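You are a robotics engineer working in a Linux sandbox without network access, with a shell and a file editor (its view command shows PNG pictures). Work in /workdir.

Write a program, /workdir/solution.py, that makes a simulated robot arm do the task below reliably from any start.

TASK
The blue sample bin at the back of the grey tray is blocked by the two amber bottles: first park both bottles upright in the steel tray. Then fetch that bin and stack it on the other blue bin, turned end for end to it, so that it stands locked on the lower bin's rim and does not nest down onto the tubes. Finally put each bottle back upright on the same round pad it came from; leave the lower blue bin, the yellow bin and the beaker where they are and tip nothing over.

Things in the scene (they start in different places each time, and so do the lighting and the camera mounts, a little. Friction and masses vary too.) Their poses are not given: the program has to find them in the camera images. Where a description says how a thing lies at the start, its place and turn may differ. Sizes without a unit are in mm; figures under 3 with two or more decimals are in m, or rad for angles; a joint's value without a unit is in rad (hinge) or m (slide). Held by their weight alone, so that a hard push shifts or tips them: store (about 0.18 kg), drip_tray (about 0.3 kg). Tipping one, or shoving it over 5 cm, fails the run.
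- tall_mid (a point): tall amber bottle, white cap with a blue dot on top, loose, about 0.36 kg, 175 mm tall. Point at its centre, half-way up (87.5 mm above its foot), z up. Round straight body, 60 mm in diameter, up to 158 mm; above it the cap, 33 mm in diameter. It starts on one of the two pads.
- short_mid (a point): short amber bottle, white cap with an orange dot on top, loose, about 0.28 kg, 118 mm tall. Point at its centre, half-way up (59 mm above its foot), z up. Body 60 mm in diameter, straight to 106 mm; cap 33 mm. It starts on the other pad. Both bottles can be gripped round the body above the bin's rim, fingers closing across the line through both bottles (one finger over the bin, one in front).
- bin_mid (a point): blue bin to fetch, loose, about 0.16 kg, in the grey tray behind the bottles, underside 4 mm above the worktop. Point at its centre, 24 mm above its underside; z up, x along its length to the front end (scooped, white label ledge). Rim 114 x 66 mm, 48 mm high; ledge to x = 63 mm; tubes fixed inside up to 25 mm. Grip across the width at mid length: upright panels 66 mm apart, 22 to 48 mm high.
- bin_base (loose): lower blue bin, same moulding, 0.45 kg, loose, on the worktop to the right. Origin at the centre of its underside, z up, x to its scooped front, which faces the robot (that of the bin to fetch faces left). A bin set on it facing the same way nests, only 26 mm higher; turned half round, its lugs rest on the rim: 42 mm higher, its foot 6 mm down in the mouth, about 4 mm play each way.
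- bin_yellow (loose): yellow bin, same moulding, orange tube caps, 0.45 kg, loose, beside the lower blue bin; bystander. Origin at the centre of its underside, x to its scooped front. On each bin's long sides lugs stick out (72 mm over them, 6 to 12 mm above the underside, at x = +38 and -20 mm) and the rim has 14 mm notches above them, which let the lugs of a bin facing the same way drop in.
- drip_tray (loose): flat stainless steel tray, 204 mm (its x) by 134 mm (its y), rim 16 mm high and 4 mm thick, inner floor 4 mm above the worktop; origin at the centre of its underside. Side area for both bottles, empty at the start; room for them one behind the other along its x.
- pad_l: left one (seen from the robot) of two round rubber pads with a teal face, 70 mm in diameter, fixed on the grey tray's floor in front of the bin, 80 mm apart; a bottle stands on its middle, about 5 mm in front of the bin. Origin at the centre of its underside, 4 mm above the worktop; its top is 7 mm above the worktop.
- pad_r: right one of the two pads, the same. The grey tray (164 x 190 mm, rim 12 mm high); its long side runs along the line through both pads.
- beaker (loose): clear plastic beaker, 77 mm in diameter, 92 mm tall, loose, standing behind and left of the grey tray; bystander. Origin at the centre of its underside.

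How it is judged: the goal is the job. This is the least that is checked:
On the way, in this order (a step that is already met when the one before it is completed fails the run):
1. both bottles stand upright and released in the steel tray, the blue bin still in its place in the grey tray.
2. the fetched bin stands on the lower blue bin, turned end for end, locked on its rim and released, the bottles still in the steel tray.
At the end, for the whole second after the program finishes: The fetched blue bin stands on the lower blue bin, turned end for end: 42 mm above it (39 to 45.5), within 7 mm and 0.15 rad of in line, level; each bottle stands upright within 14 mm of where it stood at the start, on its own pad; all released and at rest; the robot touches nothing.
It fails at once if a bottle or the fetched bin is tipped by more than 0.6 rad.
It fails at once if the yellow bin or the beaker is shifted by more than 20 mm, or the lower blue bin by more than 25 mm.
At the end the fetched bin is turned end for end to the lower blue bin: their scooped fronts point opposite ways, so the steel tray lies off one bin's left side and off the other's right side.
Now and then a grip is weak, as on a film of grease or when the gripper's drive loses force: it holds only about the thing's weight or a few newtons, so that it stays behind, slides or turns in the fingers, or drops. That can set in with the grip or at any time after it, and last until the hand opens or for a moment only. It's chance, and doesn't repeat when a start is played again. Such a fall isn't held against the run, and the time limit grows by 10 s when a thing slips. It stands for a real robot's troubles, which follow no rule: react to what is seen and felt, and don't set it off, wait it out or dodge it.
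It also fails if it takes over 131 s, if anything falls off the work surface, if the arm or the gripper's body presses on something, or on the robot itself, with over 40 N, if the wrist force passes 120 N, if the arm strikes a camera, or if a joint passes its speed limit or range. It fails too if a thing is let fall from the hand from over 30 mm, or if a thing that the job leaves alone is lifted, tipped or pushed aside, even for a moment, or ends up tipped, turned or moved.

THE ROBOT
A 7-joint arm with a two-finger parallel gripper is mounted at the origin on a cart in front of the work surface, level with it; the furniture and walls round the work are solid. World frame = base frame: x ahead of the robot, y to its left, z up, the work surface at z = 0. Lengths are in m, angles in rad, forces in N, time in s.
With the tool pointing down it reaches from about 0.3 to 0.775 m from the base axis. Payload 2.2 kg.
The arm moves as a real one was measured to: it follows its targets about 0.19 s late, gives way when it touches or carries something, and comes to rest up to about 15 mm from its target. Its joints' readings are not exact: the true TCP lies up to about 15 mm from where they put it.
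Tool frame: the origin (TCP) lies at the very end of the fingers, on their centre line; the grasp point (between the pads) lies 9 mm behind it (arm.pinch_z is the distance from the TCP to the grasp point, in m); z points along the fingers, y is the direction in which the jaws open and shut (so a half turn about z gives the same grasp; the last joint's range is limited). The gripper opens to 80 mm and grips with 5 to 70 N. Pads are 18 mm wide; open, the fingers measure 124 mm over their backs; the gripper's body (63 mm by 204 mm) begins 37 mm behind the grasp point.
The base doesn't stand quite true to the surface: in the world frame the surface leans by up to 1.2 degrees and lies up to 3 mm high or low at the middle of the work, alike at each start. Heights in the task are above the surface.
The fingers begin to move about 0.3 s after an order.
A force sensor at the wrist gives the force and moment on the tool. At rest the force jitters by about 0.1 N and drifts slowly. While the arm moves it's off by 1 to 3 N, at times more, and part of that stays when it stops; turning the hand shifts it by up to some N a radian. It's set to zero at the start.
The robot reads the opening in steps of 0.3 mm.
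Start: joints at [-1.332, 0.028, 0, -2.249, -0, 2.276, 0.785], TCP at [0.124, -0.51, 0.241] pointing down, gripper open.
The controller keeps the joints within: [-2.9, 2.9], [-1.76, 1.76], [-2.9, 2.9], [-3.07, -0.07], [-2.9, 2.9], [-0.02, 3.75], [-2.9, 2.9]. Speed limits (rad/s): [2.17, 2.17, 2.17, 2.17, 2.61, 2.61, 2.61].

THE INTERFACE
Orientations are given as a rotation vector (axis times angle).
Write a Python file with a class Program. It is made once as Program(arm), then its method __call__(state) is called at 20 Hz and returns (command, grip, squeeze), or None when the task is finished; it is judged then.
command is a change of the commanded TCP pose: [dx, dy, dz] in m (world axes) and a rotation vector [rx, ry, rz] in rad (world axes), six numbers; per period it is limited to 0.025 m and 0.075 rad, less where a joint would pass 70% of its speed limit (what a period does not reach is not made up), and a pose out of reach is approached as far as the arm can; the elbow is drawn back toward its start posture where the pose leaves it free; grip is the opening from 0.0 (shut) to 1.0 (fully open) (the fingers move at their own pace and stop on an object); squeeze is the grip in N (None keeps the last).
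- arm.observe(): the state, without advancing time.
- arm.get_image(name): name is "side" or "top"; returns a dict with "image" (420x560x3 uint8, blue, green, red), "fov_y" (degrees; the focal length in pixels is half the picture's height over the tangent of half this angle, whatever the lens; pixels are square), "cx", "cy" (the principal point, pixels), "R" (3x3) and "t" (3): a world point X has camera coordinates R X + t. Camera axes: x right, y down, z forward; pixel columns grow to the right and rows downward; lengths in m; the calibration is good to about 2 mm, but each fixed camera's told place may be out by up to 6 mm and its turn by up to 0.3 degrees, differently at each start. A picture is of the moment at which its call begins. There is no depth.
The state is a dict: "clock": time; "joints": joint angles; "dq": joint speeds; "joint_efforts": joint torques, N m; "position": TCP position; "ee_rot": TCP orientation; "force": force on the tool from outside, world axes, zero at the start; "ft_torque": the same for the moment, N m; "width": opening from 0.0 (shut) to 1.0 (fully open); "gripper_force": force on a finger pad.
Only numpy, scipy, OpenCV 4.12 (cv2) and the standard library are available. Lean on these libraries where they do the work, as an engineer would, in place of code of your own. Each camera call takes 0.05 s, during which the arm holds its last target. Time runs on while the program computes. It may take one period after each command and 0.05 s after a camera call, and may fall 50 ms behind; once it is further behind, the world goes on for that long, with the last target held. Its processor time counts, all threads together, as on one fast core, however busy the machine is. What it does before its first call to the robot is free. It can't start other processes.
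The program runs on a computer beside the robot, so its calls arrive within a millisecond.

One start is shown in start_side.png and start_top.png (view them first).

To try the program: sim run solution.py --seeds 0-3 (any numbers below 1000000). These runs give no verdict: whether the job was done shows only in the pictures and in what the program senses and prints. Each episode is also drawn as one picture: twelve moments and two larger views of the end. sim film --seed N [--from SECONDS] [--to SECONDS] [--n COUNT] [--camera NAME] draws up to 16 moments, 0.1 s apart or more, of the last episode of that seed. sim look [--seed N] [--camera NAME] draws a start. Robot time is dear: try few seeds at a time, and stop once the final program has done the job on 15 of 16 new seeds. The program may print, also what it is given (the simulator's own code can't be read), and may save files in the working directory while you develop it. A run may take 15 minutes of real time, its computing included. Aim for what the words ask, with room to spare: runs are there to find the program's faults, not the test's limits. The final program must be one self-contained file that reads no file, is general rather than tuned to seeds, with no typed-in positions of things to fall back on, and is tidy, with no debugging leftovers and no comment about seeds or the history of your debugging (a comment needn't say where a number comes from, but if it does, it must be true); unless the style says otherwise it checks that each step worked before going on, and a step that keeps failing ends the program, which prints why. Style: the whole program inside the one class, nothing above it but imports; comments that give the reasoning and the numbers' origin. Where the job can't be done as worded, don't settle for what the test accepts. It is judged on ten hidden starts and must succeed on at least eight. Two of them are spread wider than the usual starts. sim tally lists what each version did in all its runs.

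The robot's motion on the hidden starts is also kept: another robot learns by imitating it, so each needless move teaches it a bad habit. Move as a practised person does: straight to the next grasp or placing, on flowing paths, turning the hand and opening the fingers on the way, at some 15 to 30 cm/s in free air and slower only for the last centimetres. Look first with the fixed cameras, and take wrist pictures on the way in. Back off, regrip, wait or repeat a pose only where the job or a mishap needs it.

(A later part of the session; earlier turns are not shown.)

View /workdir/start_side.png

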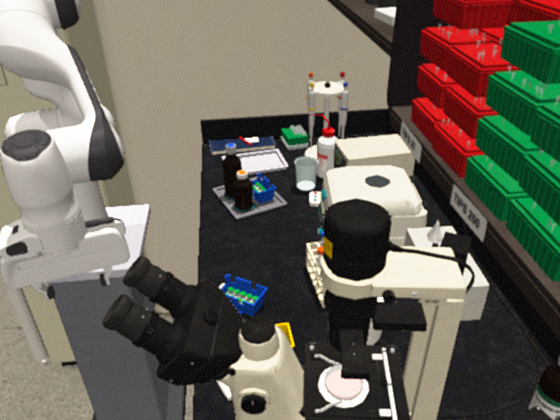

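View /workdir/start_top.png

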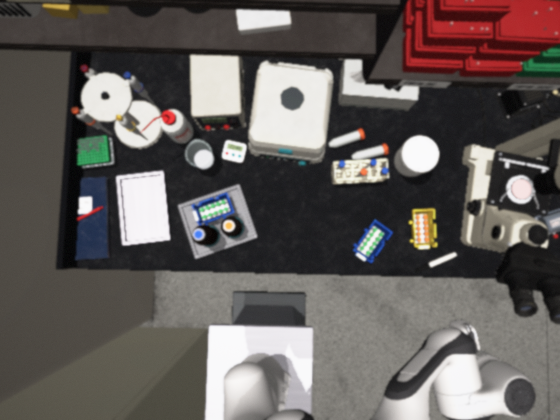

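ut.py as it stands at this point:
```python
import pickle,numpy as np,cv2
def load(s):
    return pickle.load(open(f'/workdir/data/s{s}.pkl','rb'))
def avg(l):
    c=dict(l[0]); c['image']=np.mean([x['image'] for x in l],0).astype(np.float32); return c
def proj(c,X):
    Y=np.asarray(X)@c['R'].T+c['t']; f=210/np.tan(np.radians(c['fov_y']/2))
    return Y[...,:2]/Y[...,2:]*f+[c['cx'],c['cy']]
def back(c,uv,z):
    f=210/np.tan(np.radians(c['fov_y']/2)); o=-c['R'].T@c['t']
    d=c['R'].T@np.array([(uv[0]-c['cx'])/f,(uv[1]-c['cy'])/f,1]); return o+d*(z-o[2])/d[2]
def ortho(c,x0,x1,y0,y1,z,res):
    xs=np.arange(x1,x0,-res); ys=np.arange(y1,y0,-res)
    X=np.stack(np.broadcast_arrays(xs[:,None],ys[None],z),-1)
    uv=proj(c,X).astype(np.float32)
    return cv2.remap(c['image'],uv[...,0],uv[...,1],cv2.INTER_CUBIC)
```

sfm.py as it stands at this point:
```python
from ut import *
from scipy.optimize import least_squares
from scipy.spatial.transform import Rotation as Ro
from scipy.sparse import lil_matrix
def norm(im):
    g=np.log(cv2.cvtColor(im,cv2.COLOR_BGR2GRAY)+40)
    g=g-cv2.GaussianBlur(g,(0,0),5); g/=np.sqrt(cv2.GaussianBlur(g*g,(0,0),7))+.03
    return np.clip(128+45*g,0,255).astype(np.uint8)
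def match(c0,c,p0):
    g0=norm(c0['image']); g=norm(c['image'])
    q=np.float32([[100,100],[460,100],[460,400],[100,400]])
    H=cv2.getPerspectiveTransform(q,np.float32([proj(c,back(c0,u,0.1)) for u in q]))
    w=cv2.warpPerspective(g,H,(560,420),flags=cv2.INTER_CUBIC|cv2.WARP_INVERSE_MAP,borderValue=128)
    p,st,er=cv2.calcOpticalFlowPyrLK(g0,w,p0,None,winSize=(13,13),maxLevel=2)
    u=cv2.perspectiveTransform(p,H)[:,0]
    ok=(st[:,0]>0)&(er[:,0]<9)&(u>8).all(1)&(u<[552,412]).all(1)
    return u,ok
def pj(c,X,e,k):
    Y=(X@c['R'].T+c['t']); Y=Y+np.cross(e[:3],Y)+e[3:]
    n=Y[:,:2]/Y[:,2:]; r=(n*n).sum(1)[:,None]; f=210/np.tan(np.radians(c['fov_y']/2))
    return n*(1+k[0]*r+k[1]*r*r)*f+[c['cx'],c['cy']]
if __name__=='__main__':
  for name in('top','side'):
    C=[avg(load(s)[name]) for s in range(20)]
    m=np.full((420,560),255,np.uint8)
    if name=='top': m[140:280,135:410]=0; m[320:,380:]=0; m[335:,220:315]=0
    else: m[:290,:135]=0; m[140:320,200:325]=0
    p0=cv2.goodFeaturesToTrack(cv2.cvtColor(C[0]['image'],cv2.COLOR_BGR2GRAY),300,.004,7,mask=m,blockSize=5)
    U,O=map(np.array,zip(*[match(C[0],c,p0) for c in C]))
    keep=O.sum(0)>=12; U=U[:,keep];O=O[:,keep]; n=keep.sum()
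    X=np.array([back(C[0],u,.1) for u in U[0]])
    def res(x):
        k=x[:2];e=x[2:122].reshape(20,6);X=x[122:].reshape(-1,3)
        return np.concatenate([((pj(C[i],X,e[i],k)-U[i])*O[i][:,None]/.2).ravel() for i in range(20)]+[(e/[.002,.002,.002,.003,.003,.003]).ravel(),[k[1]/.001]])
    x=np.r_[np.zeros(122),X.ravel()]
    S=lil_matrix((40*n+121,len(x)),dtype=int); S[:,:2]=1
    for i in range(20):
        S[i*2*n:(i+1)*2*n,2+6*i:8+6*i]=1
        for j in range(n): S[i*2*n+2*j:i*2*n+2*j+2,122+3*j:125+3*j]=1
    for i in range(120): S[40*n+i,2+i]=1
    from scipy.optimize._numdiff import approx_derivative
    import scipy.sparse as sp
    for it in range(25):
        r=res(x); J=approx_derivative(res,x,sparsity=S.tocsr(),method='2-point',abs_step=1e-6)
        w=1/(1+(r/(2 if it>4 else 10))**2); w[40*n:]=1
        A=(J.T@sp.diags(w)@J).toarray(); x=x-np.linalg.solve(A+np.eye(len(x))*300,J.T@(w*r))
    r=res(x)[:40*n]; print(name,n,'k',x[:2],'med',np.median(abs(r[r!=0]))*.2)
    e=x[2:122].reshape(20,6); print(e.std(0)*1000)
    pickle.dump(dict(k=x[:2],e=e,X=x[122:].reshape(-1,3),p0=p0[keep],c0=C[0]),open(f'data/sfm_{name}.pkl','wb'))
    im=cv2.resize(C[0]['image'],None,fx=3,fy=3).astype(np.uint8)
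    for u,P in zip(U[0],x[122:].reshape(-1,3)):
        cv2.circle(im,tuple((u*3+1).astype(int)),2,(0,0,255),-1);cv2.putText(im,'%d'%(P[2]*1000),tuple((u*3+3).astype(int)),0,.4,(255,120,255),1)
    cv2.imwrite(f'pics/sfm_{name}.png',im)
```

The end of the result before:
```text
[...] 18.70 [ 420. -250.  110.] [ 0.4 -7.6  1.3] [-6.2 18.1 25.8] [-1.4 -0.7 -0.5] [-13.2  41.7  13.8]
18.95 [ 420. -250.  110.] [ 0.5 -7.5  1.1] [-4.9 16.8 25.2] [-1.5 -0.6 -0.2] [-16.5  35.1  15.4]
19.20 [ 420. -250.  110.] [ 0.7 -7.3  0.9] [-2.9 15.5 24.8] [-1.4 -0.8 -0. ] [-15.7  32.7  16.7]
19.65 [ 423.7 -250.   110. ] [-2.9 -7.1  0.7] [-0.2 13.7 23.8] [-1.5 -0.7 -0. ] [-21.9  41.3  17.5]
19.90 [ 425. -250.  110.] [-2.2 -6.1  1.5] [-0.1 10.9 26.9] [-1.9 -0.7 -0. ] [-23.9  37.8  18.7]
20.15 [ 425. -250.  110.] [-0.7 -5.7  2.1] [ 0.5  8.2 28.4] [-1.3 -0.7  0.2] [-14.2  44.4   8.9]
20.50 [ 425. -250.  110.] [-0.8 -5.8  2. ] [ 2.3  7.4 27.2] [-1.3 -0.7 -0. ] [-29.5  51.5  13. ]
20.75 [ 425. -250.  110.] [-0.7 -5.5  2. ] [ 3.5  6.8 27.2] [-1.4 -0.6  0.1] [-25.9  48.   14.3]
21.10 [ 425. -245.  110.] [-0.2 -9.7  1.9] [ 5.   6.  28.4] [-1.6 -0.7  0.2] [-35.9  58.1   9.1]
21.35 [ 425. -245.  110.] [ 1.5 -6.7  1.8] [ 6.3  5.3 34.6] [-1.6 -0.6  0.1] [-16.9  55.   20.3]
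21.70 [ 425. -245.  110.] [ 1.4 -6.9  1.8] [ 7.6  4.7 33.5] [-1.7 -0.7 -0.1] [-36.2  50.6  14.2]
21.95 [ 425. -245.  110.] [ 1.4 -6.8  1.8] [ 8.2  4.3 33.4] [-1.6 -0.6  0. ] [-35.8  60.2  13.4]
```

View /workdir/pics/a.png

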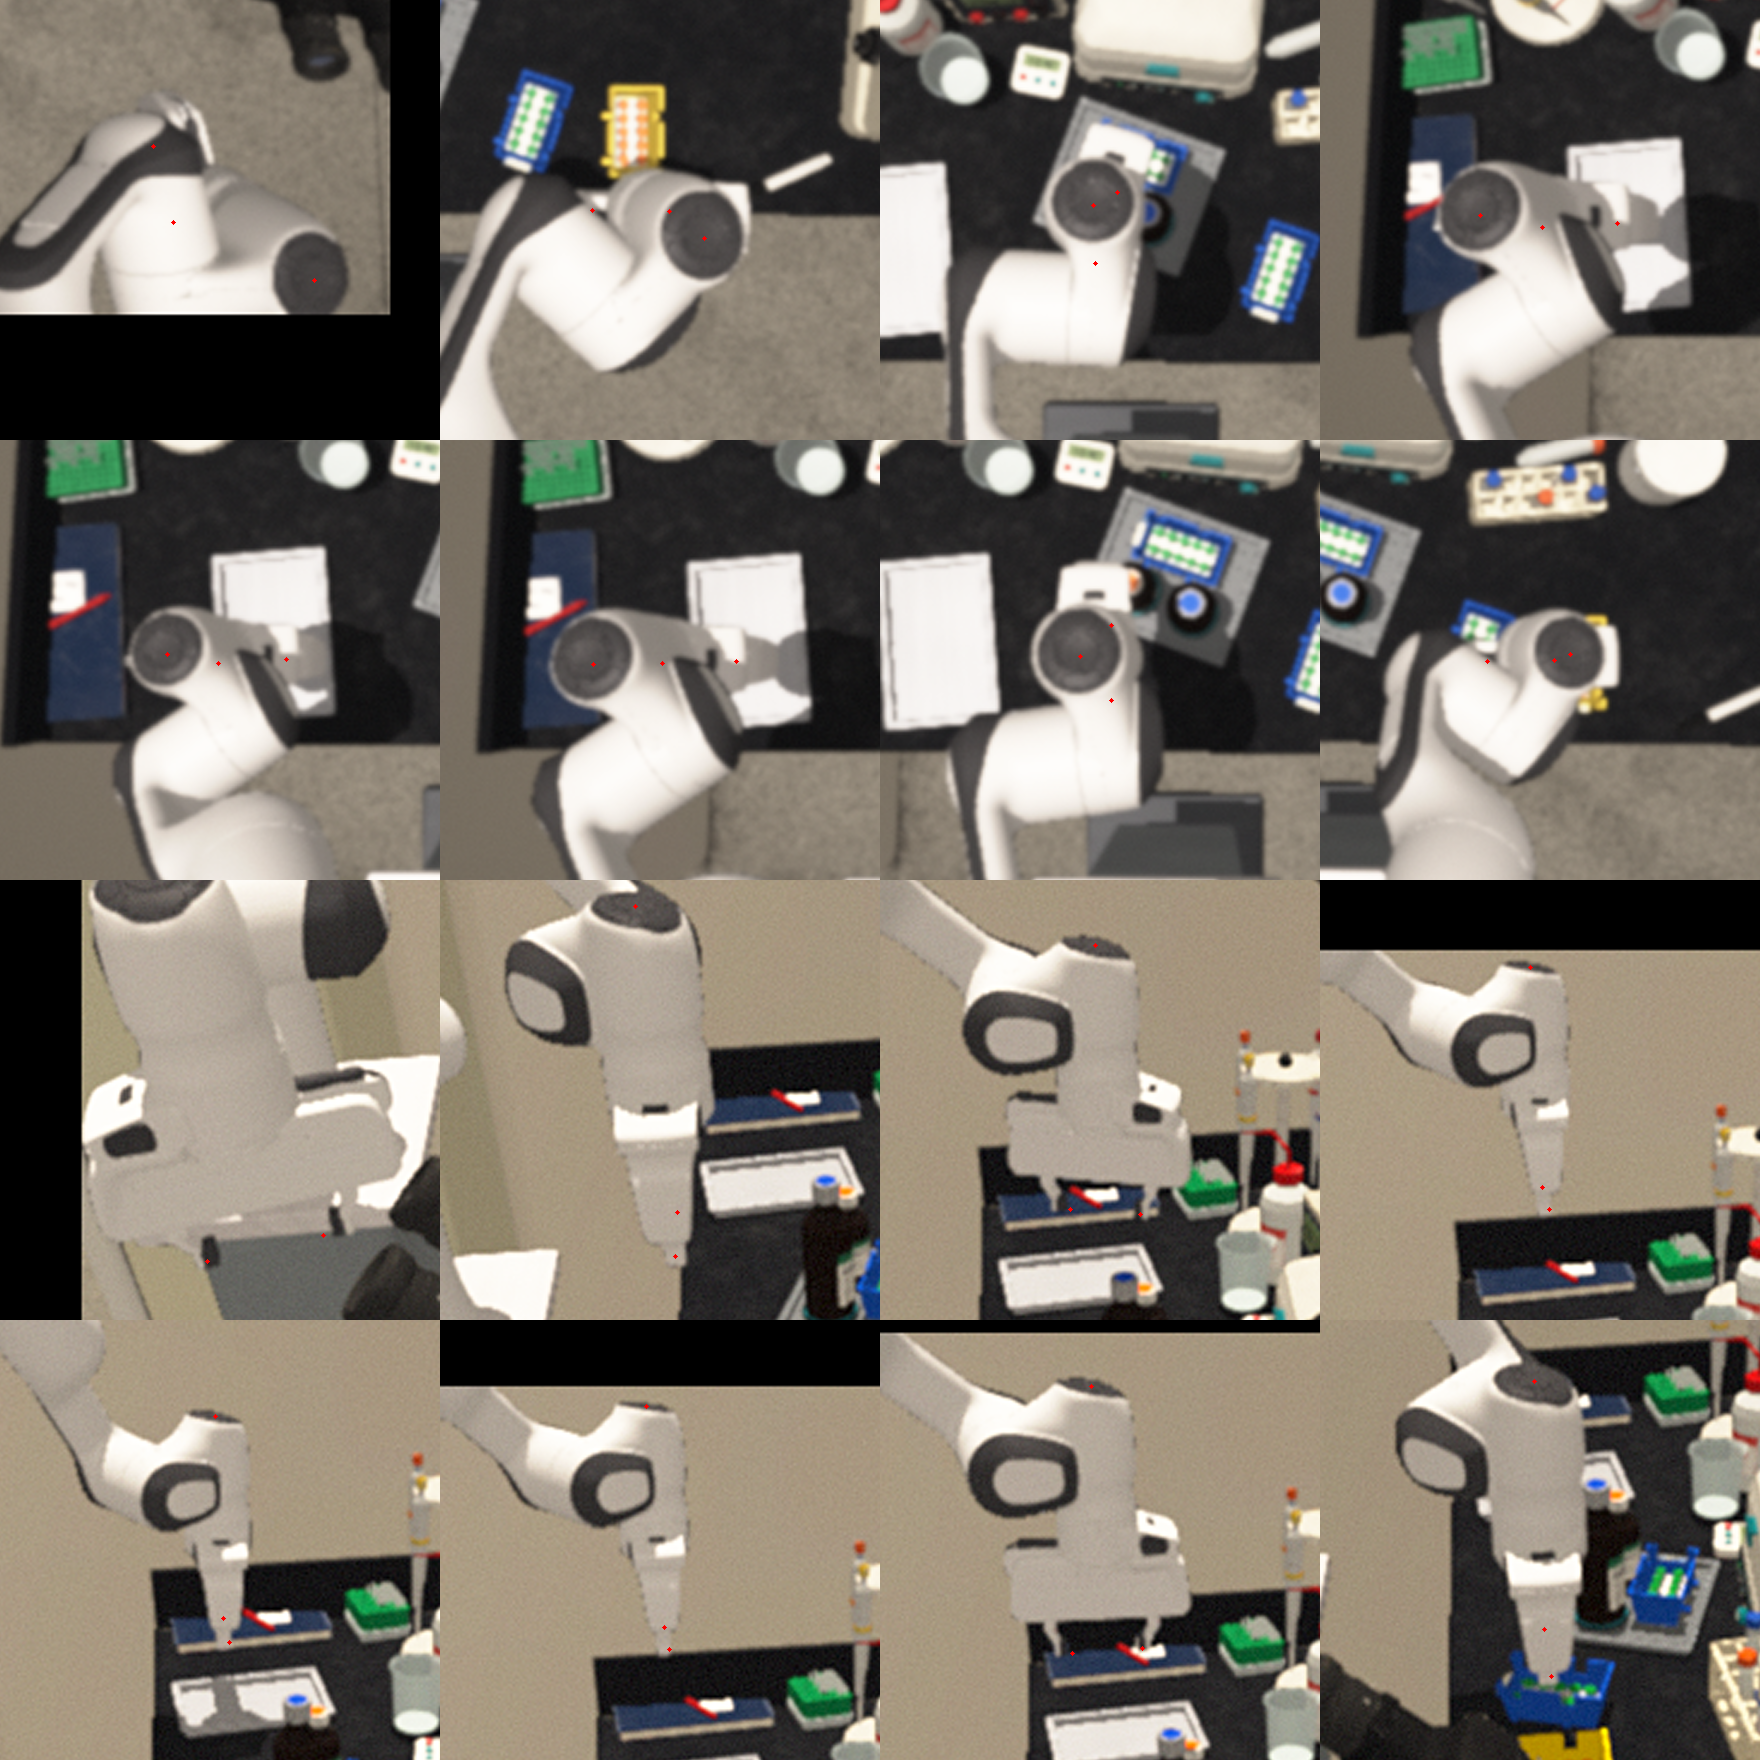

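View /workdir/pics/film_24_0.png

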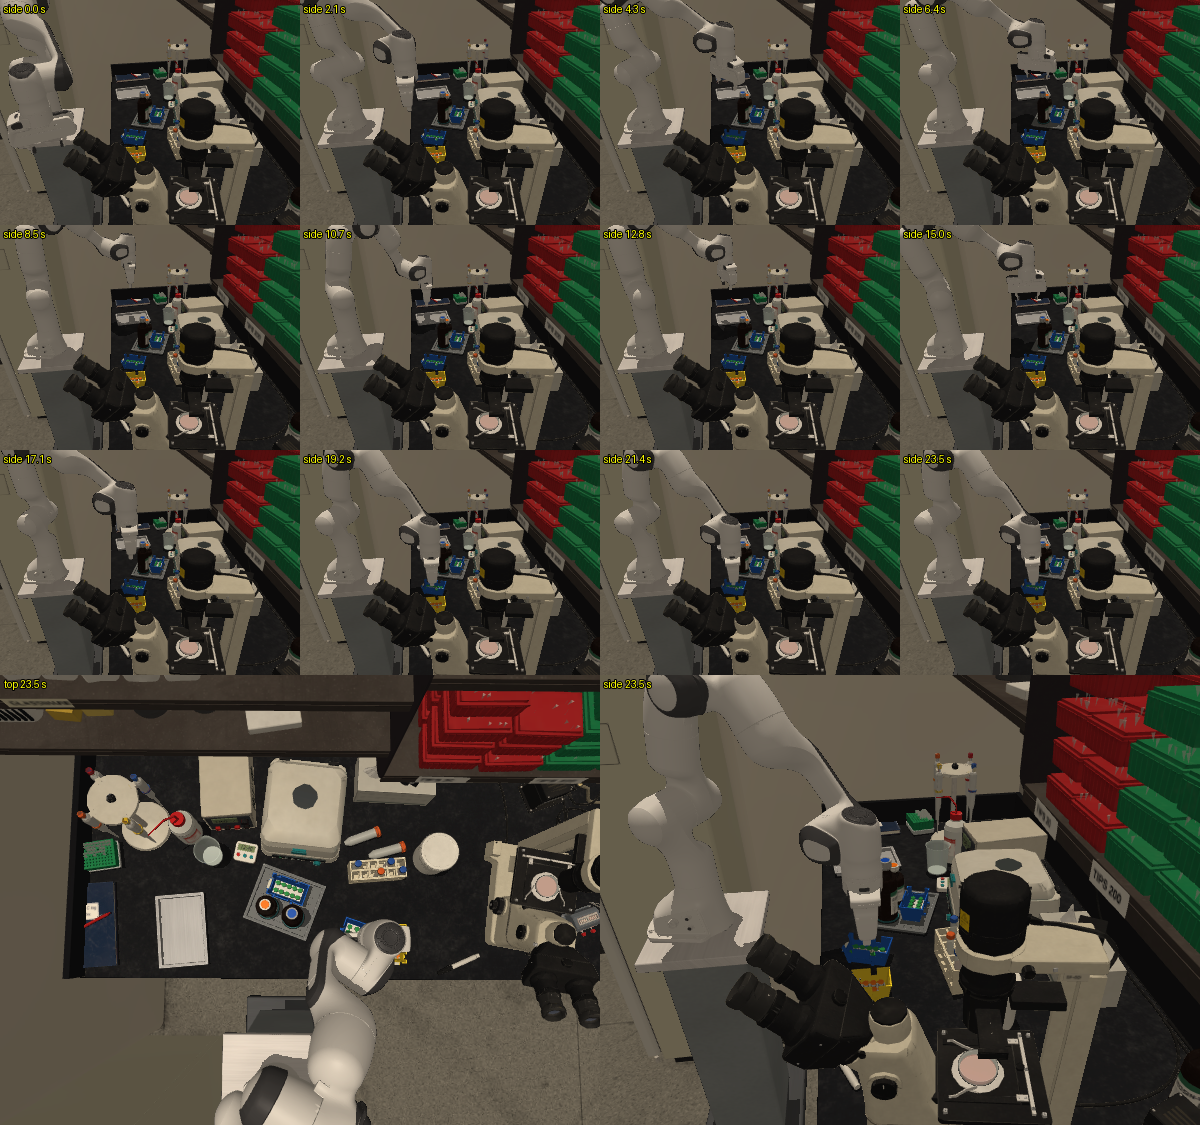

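```bash
cd /workdir; python3 - <<'E'
import re
t=open('sfm.py').read()
t=t.replace("[k[1]/.001]])","[(X[low,2].mean()-.01)/.0005 if name=='top' else 0]])").replace("k=x[:2];e=","k=x[:2]*0;e=")
t=t.replace("    def res(x):","    low=np.where(((U[0,:,0]<112)&(U[0,:,0]>78)&(U[0,:,1]>185)&(U[0,:,1]<275))|((abs(U[0,:,0]-447)<16)&(abs(U[0,:,1]-265)<9)))[0]\n    def res(x):")
t=t.replace("    from scipy.optimize._numdiff","    S[-1,124+3*low]=1\n    from scipy.optimize._numdiff")
open('sfm.py','w').write(t)
E
python3 sfm.py
cat >> ut.py <<'E'
from scipy.spatial.transform import Rotation as Ro
from scipy.optimize import least_squares
from scipy import ndimage as ni
np.set_printoptions(precision=2,suppress=True,linewidth=200)
def true(c,name,s):
    e=pickle.load(open(f'/workdir/data/sfm_{name}.pkl','rb'))['e'][s]; D=Ro.from_rotvec(e[:3]).as_matrix()
    c=dict(c); c['R']=D@c['R']; c['t']=D@c['t']+e[3:]; return c
def fk(q):
    T=np.eye(4);out=[]
    for (a,d,al),th in zip([(0,.333,0),(0,0,-1),(0,.316,1),(.0825,0,1),(-.0825,.384,-1),(0,0,1),(.088,0,1)],q):
        ca,sa=(0 if al else 1),al;c,s=np.cos(th),np.sin(th)
        T=T@np.array([[c,-s,0,a],[s*ca,c*ca,-sa,-d*sa],[s*sa,c*sa,ca,d*ca],[0,0,0,1]]);out.append(T)
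    return out
def samp(im,uv):
    uv=uv.astype(np.float32); return cv2.remap(im,uv[...,0],uv[...,1],cv2.INTER_CUBIC)
def cap(c,st,h=.29):
    g=cv2.cvtColor(c['image'],cv2.COLOR_BGR2GRAY).astype(np.float32)
    M=Ro.from_rotvec(st['ee_rot']).as_matrix();p0=st['position']-h*M[:,2];p=p0.copy()
    a=np.linspace(0,2*np.pi,72,endpoint=False);D=np.outer(np.cos(a),M[:,0])+np.outer(np.sin(a),M[:,1])
    for w in(.02,.008,.004):
        r=np.arange(.036-w,.036+w,.0001)
        P=samp(g,proj(c,p+D[:,None]*r[None,:,None])); G=ni.gaussian_filter1d(P,8,axis=1,order=1,mode='nearest')
        rr=r[G.argmax(1)]
        f=least_squares(lambda x:x[0]*np.cos(a)+x[1]*np.sin(a)+x[2]-rr,[0,0,.036],loss='cauchy',f_scale=.0005 if w<.01 else .002)
        p=p+M[:,:2]@f.x[:2]
    return p,p-p0,f.x[2],np.median(abs(f.fun))
E
python3 - <<'E'
from ut import *
L=[pickle.load(open(f'data/e1_{s}.pkl','rb'))[1] for s in range(4)]
st=L[0][20][2];T=fk(st['joints'])[-1];print(np.linalg.inv(T)@np.r_[st['position'],1]*1000,Ro.from_matrix(T[:3,:3].T@Ro.from_rotvec(st['ee_rot']).as_matrix()).as_rotvec()*1000)
for i in range(0,len(L[0]),2):
    o=[]
    for s in range(4):
        tag,c,st,im=L[s][i]; p,d,r,e=cap(true(im,c,s),st); o.append('%5.1f %5.1f r%4.1f e%.2f'%(d[0]*1e3,d[1]*1e3,r*1e3,e*1e3))
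    print(tag,st['position'],'%.2f'%st['dq'][0],' | '.join(o))
E
```

```text
top 188 k [0. 0.] med 0.084014865826191
[2.22571008 2.1794683  2.38616808 2.11618233 3.1421446  2.57787115]
side 161 k [0. 0.] med 0.07440709270474599
[2.50595252 2.26835364 2.32216628 3.8387504  4.01381821 4.50674967]
[  -0.    -0.   219.2 1000. ] [   0.    -0.  -785.4]
s [ 0.12 -0.51  0.24] 0.00   3.0   2.9 r32.9 e0.26 |   0.9   3.1 r33.1 e0.31 |   1.9   2.9 r33.0 e0.28 |   1.0   2.5 r33.2 e0.34
m [ 0.17 -0.47  0.24] 0.20   0.8   2.4 r33.2 e0.25 |  -0.0   2.7 r33.1 e0.30 |   0.7   2.0 r33.1 e0.23 |   0.6   2.3 r33.2 e0.34
m [ 0.29 -0.34  0.26] 0.34   0.2   2.4 r33.2 e0.29 |  -0.2   2.7 r33.2 e0.25 |  -0.1   1.5 r33.2 e0.24 |  -0.1   3.0 r33.2 e0.21
m [ 0.34 -0.29  0.27] 0.04   0.1   1.9 r33.3 e0.23 |  -0.2   2.3 r33.3 e0.27 |   0.3   2.2 r33.3 e0.18 |  -0.1   2.3 r33.3 e0.22
s [ 0.34 -0.29  0.27] 0.05   0.3   2.3 r33.2 e0.23 |  -0.2   2.4 r33.3 e0.33 |   0.2   2.1 r33.3 e0.21 |  -0.1   2.3 r33.3 e0.25
m [ 0.37 -0.23  0.26] 0.36  -0.1   1.7 r33.4 e0.18 |  -0.5   2.0 r33.4 e0.24 |  -0.5   0.9 r33.4 e0.16 |  -0.3   2.1 r33.4 e0.18
m [ 0.44 -0.07  0.25] 0.33  -0.9   1.4 r33.3 e0.12 |  -1.0   1.6 r33.4 e0.15 |  -1.3   1.0 r33.3 e0.10 |  -1.0   1.7 r33.3 e0.15
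m [0.48 0.   0.24] 0.07  -0.9   1.3 r33.3 e0.10 |  -1.0   1.5 r33.3 e0.11 |  -1.0   1.2 r33.2 e0.11 |  -0.6   1.6 r33.4 e0.12
s [0.48 0.   0.24] 0.07  -0.9   1.2 r33.3 e0.13 |  -0.9   1.6 r33.3 e0.11 |  -1.0   1.3 r33.3 e0.14 |  -0.9   1.5 r33.3 e0.15
m [0.47 0.06 0.24] 0.23  -1.0   0.8 r33.2 e0.13 |  -1.1   1.2 r33.2 e0.14 |  -0.5   0.3 r33.2 e0.20 |  -0.8   1.4 r33.4 e0.15
m [0.45 0.22 0.24] 0.30  -0.7  -0.5 r33.0 e0.27 |  -0.7   0.5 r33.1 e0.37 |  -0.9  -0.9 r33.0 e0.29 |  -0.6   0.4 r33.1 e0.32
m [0.45 0.29 0.24] 0.11  -0.5   0.5 r33.2 e0.26 |  -0.5   0.8 r33.2 e0.25 |  -0.6   0.4 r33.2 e0.24 |  -0.4   0.7 r33.2 e0.20
s [0.45 0.28 0.24] 0.10  -0.5   0.7 r33.2 e0.24 |  -0.5   0.6 r33.2 e0.30 |  -0.5   0.5 r33.1 e0.22 |  -0.4   0.7 r33.2 e0.26
m [0.43 0.28 0.17] 0.13  -0.9  -0.0 r33.1 e0.22 |  -0.9   0.7 r33.2 e0.26 |  -0.6   0.5 r33.1 e0.22 |  -0.7   0.4 r33.2 e0.24
m [0.42 0.28 0.12] 0.06  -1.1  -0.0 r33.1 e0.24 |  -1.2   0.6 r33.1 e0.25 |  -1.2  -0.3 r33.0 e0.21 |  -1.1   0.3 r33.1 e0.23
s [0.42 0.28 0.12] 0.05  -1.0  -0.0 r33.1 e0.22 |  -0.9   0.4 r33.1 e0.28 |  -1.1   0.1 r33.0 e0.24 |  -1.2  -0.1 r33.1 e0.23
m [0.43 0.29 0.19] 0.05  -0.6  -0.9 r33.1 e0.29 |  -0.6   0.7 r33.2 e0.32 |  -0.9  -0.6 r33.0 e0.28 |  -0.7   0.5 r33.2 e0.30
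s [0.43 0.29 0.23] 0.03  -0.5   0.1 r33.1 e0.27 |  -0.5   0.9 r33.2 e0.35 |  -0.2   0.6 r33.3 e0.26 |  -0.2   0.6 r33.3 e0.29
m [0.43 0.24 0.24] -0.03  -0.4   0.3 r33.2 e0.30 |  -0.3   0.8 r33.2 e0.34 |  -0.4   1.0 r33.1 e0.28 |  -0.2   0.8 r33.2 e0.28
m [0.43 0.1  0.25] -0.09  -0.4   1.2 r33.4 e0.14 |  -0.5   1.6 r33.4 e0.18 |  -0.3   1.9 r33.4 e0.15 |  -0.6   1.3 r33.4 e0.11
m [0.43 0.04 0.25] -0.06  -0.8   1.2 r33.3 e0.15 |  -0.8   1.5 r33.3 e0.14 |  -0.9   1.2 r33.2 e0.13 |  -0.6   1.7 r33.4 e0.11
s [0.43 0.04 0.25] -0.08  -0.7   1.2 r33.3 e0.18 |  -0.8   1.5 r33.3 e0.16 |  -0.7   1.1 r33.2 e0.16 |  -0.5   1.7 r33.4 e0.15
m [ 0.43 -0.02  0.25] -0.40  -0.8   1.6 r33.3 e0.10 |  -0.8   1.7 r33.3 e0.11 |  -0.7   2.3 r33.3 e0.13 |  -0.7   1.7 r33.4 e0.13
m [ 0.42 -0.19  0.25] -0.33   0.1   1.4 r33.7 e0.19 |  -0.5   2.4 r33.4 e0.24 |  -0.2   2.8 r33.3 e0.17 |  -0.3   2.2 r33.5 e0.20
s [ 0.42 -0.25  0.25] -0.17  -0.1   2.2 r33.3 e0.18 |  -0.3   2.4 r33.2 e0.20 |   0.0   2.6 r33.3 e0.15 |  -0.1   2.4 r33.4 e0.17
m [ 0.42 -0.26  0.21] -0.08  -0.7   2.5 r33.3 e0.15 |  -0.9   2.8 r33.2 e0.15 |  -0.3   1.9 r33.3 e0.13 |  -0.6   2.6 r33.3 e0.13
m [ 0.42 -0.26  0.12] -0.07  -1.5   2.3 r33.3 e0.14 |  -1.7   2.7 r33.3 e0.14 |  -1.1   2.1 r33.3 e0.16 |  -1.5   2.5 r33.3 e0.13
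m [ 0.42 -0.26  0.11] -0.05  -1.5   2.4 r33.3 e0.12 |  -1.6   2.8 r33.2 e0.15 |  -1.1   2.2 r33.3 e0.14 |  -1.7   2.6 r33.4 e0.11
s [ 0.42 -0.26  0.11] -0.03  -1.5   2.4 r33.3 e0.12 |  -1.6   2.8 r33.2 e0.14 |  -1.2   2.4 r33.3 e0.13 |  -1.6   2.7 r33.4 e0.13
m [ 0.42 -0.26  0.11] -0.04  -1.5   2.4 r33.3 e0.12 |  -1.7   2.8 r33.3 e0.13 |  -1.1   2.1 r33.3 e0.13 |  -1.5   2.5 r33.4 e0.15
s [ 0.42 -0.26  0.11] -0.03  -1.4   2.4 r33.3 e0.13 |  -1.6   2.8 r33.3 e0.15 |  -1.0   2.0 r33.4 e0.15 |  -1.5   2.6 r33.4 e0.13
m [ 0.43 -0.25  0.11] -0.03  -1.4   2.3 r33.3 e0.14 |  -1.7   2.9 r33.2 e0.17 |  -1.1   1.8 r33.4 e0.16 |  -1.4   2.4 r33.4 e0.14
s [ 0.43 -0.25  0.11] -0.02  -1.4   2.4 r33.3 e0.15 |  -1.7   2.7 r33.3 e0.16 |  -1.1   2.0 r33.3 e0.15 |  -1.5   2.6 r33.3 e0.14
```

```bash
cd /workdir; python3 - <<'E'
from ut import *
L=[pickle.load(open(f'data/e1_{s}.pkl','rb'))[1] for s in range(4)]
rows=[]
for s in range(4):
    S=[x for x in L[s] if x[0]=='s' and x[1]=='side']; row=[]
    for j,ax in((0,1),(2,1),(6,1),(4,0),(8,0)):
        _,c,st,im=S[j]; im=true(im,c,s);M=Ro.from_rotvec(st['ee_rot']).as_matrix()
        w=.12 if ax else .05
        a,b=np.meshgrid(np.arange(-w,w-1e-6,.0005),np.arange(-.14,.03-1e-6,.0005))
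        o=samp(im['image'],proj(im,st['position']+a[...,None]*M[:,ax]+b[...,None]*M[:,2]+(0 if ax else .045*M[:,1])))
        for y in((-.04,0,.04) if ax else (0,)): o[::4,int(round((y+w)/.0005))]=(0,0,255)
        o[280,::4]=(0,0,255); row.append(o)
    rows.append(np.hstack(row))
cv2.imwrite('pics/a.png',np.vstack(rows))
E
```

View /workdir/pics/a.png

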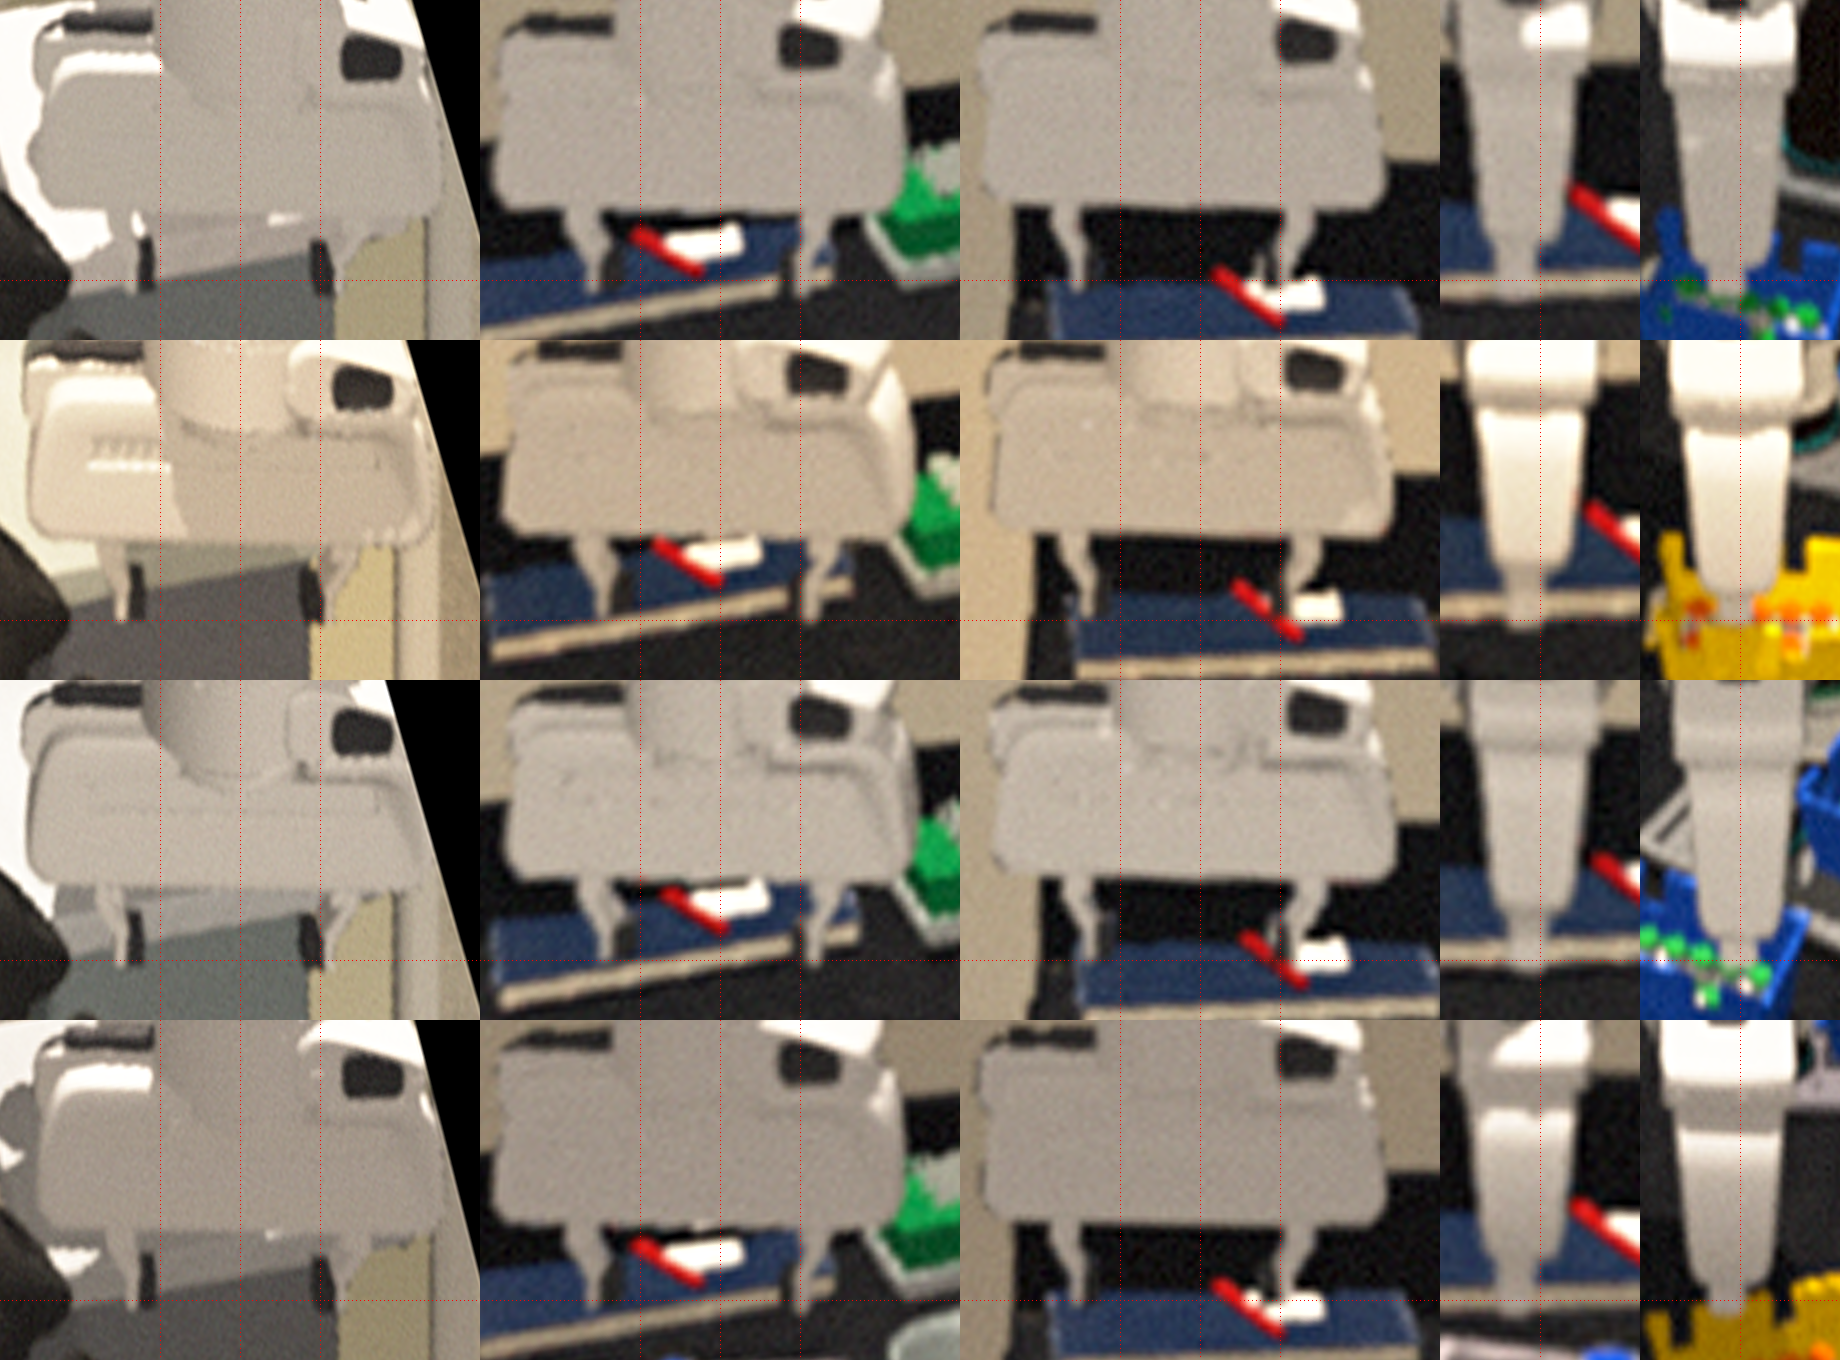

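```bash
cd /workdir; python3 - <<'E'
t=open('sfm.py').read()
t=t.replace(" if name=='top' else 0]])","]])").replace("    def res(x):","    if name=='side': low=np.where((abs(U[0,:,0]-243)<37)&(abs(U[0,:,1]-137)<9))[0];print(low)\n    def res(x):")
open('sfm.py','w').write(t)
E
python3 sfm.py; python3 - <<'E'
from ut import *
L=[pickle.load(open(f'data/e1_{s}.pkl','rb'))[1] for s in range(4)]
rows=[]
for s in range(4):
    S=[x for x in L[s] if x[0]=='s' and x[1]=='side']; row=[]
    for j,ax in((0,1),(2,1),(6,1),(4,0),(8,0)):
        _,c,st,im=S[j]; im=true(im,c,s);M=Ro.from_rotvec(st['ee_rot']).as_matrix()
        w=.12 if ax else .05
        a,b=np.meshgrid(np.arange(-w,w-1e-6,.0005),np.arange(-.14,.03-1e-6,.0005))
        o=samp(im['image'],proj(im,st['position']+a[...,None]*M[:,ax]+b[...,None]*M[:,2]+(0 if ax else .045*M[:,1])))
        for y in((-.04,0,.04) if ax else (0,)): o[::4,int(round((y+w)/.0005))]=(0,0,255)
        o[280,::4]=(0,0,255); row.append(o)
    rows.append(np.hstack(row))
cv2.imwrite('pics/a.png',np.vstack(rows))
E
```

View /workdir/pics/a.png

```text
top 188 k [0. 0.] med 0.084014865826191
[2.23 2.18 2.39 2.12 3.14 2.58]
[ 1 13 37 95]
side 161 k [0. 0.] med 0.07415312096783566
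[2.5  2.25 2.32 1.74 2.31 2.64]
```

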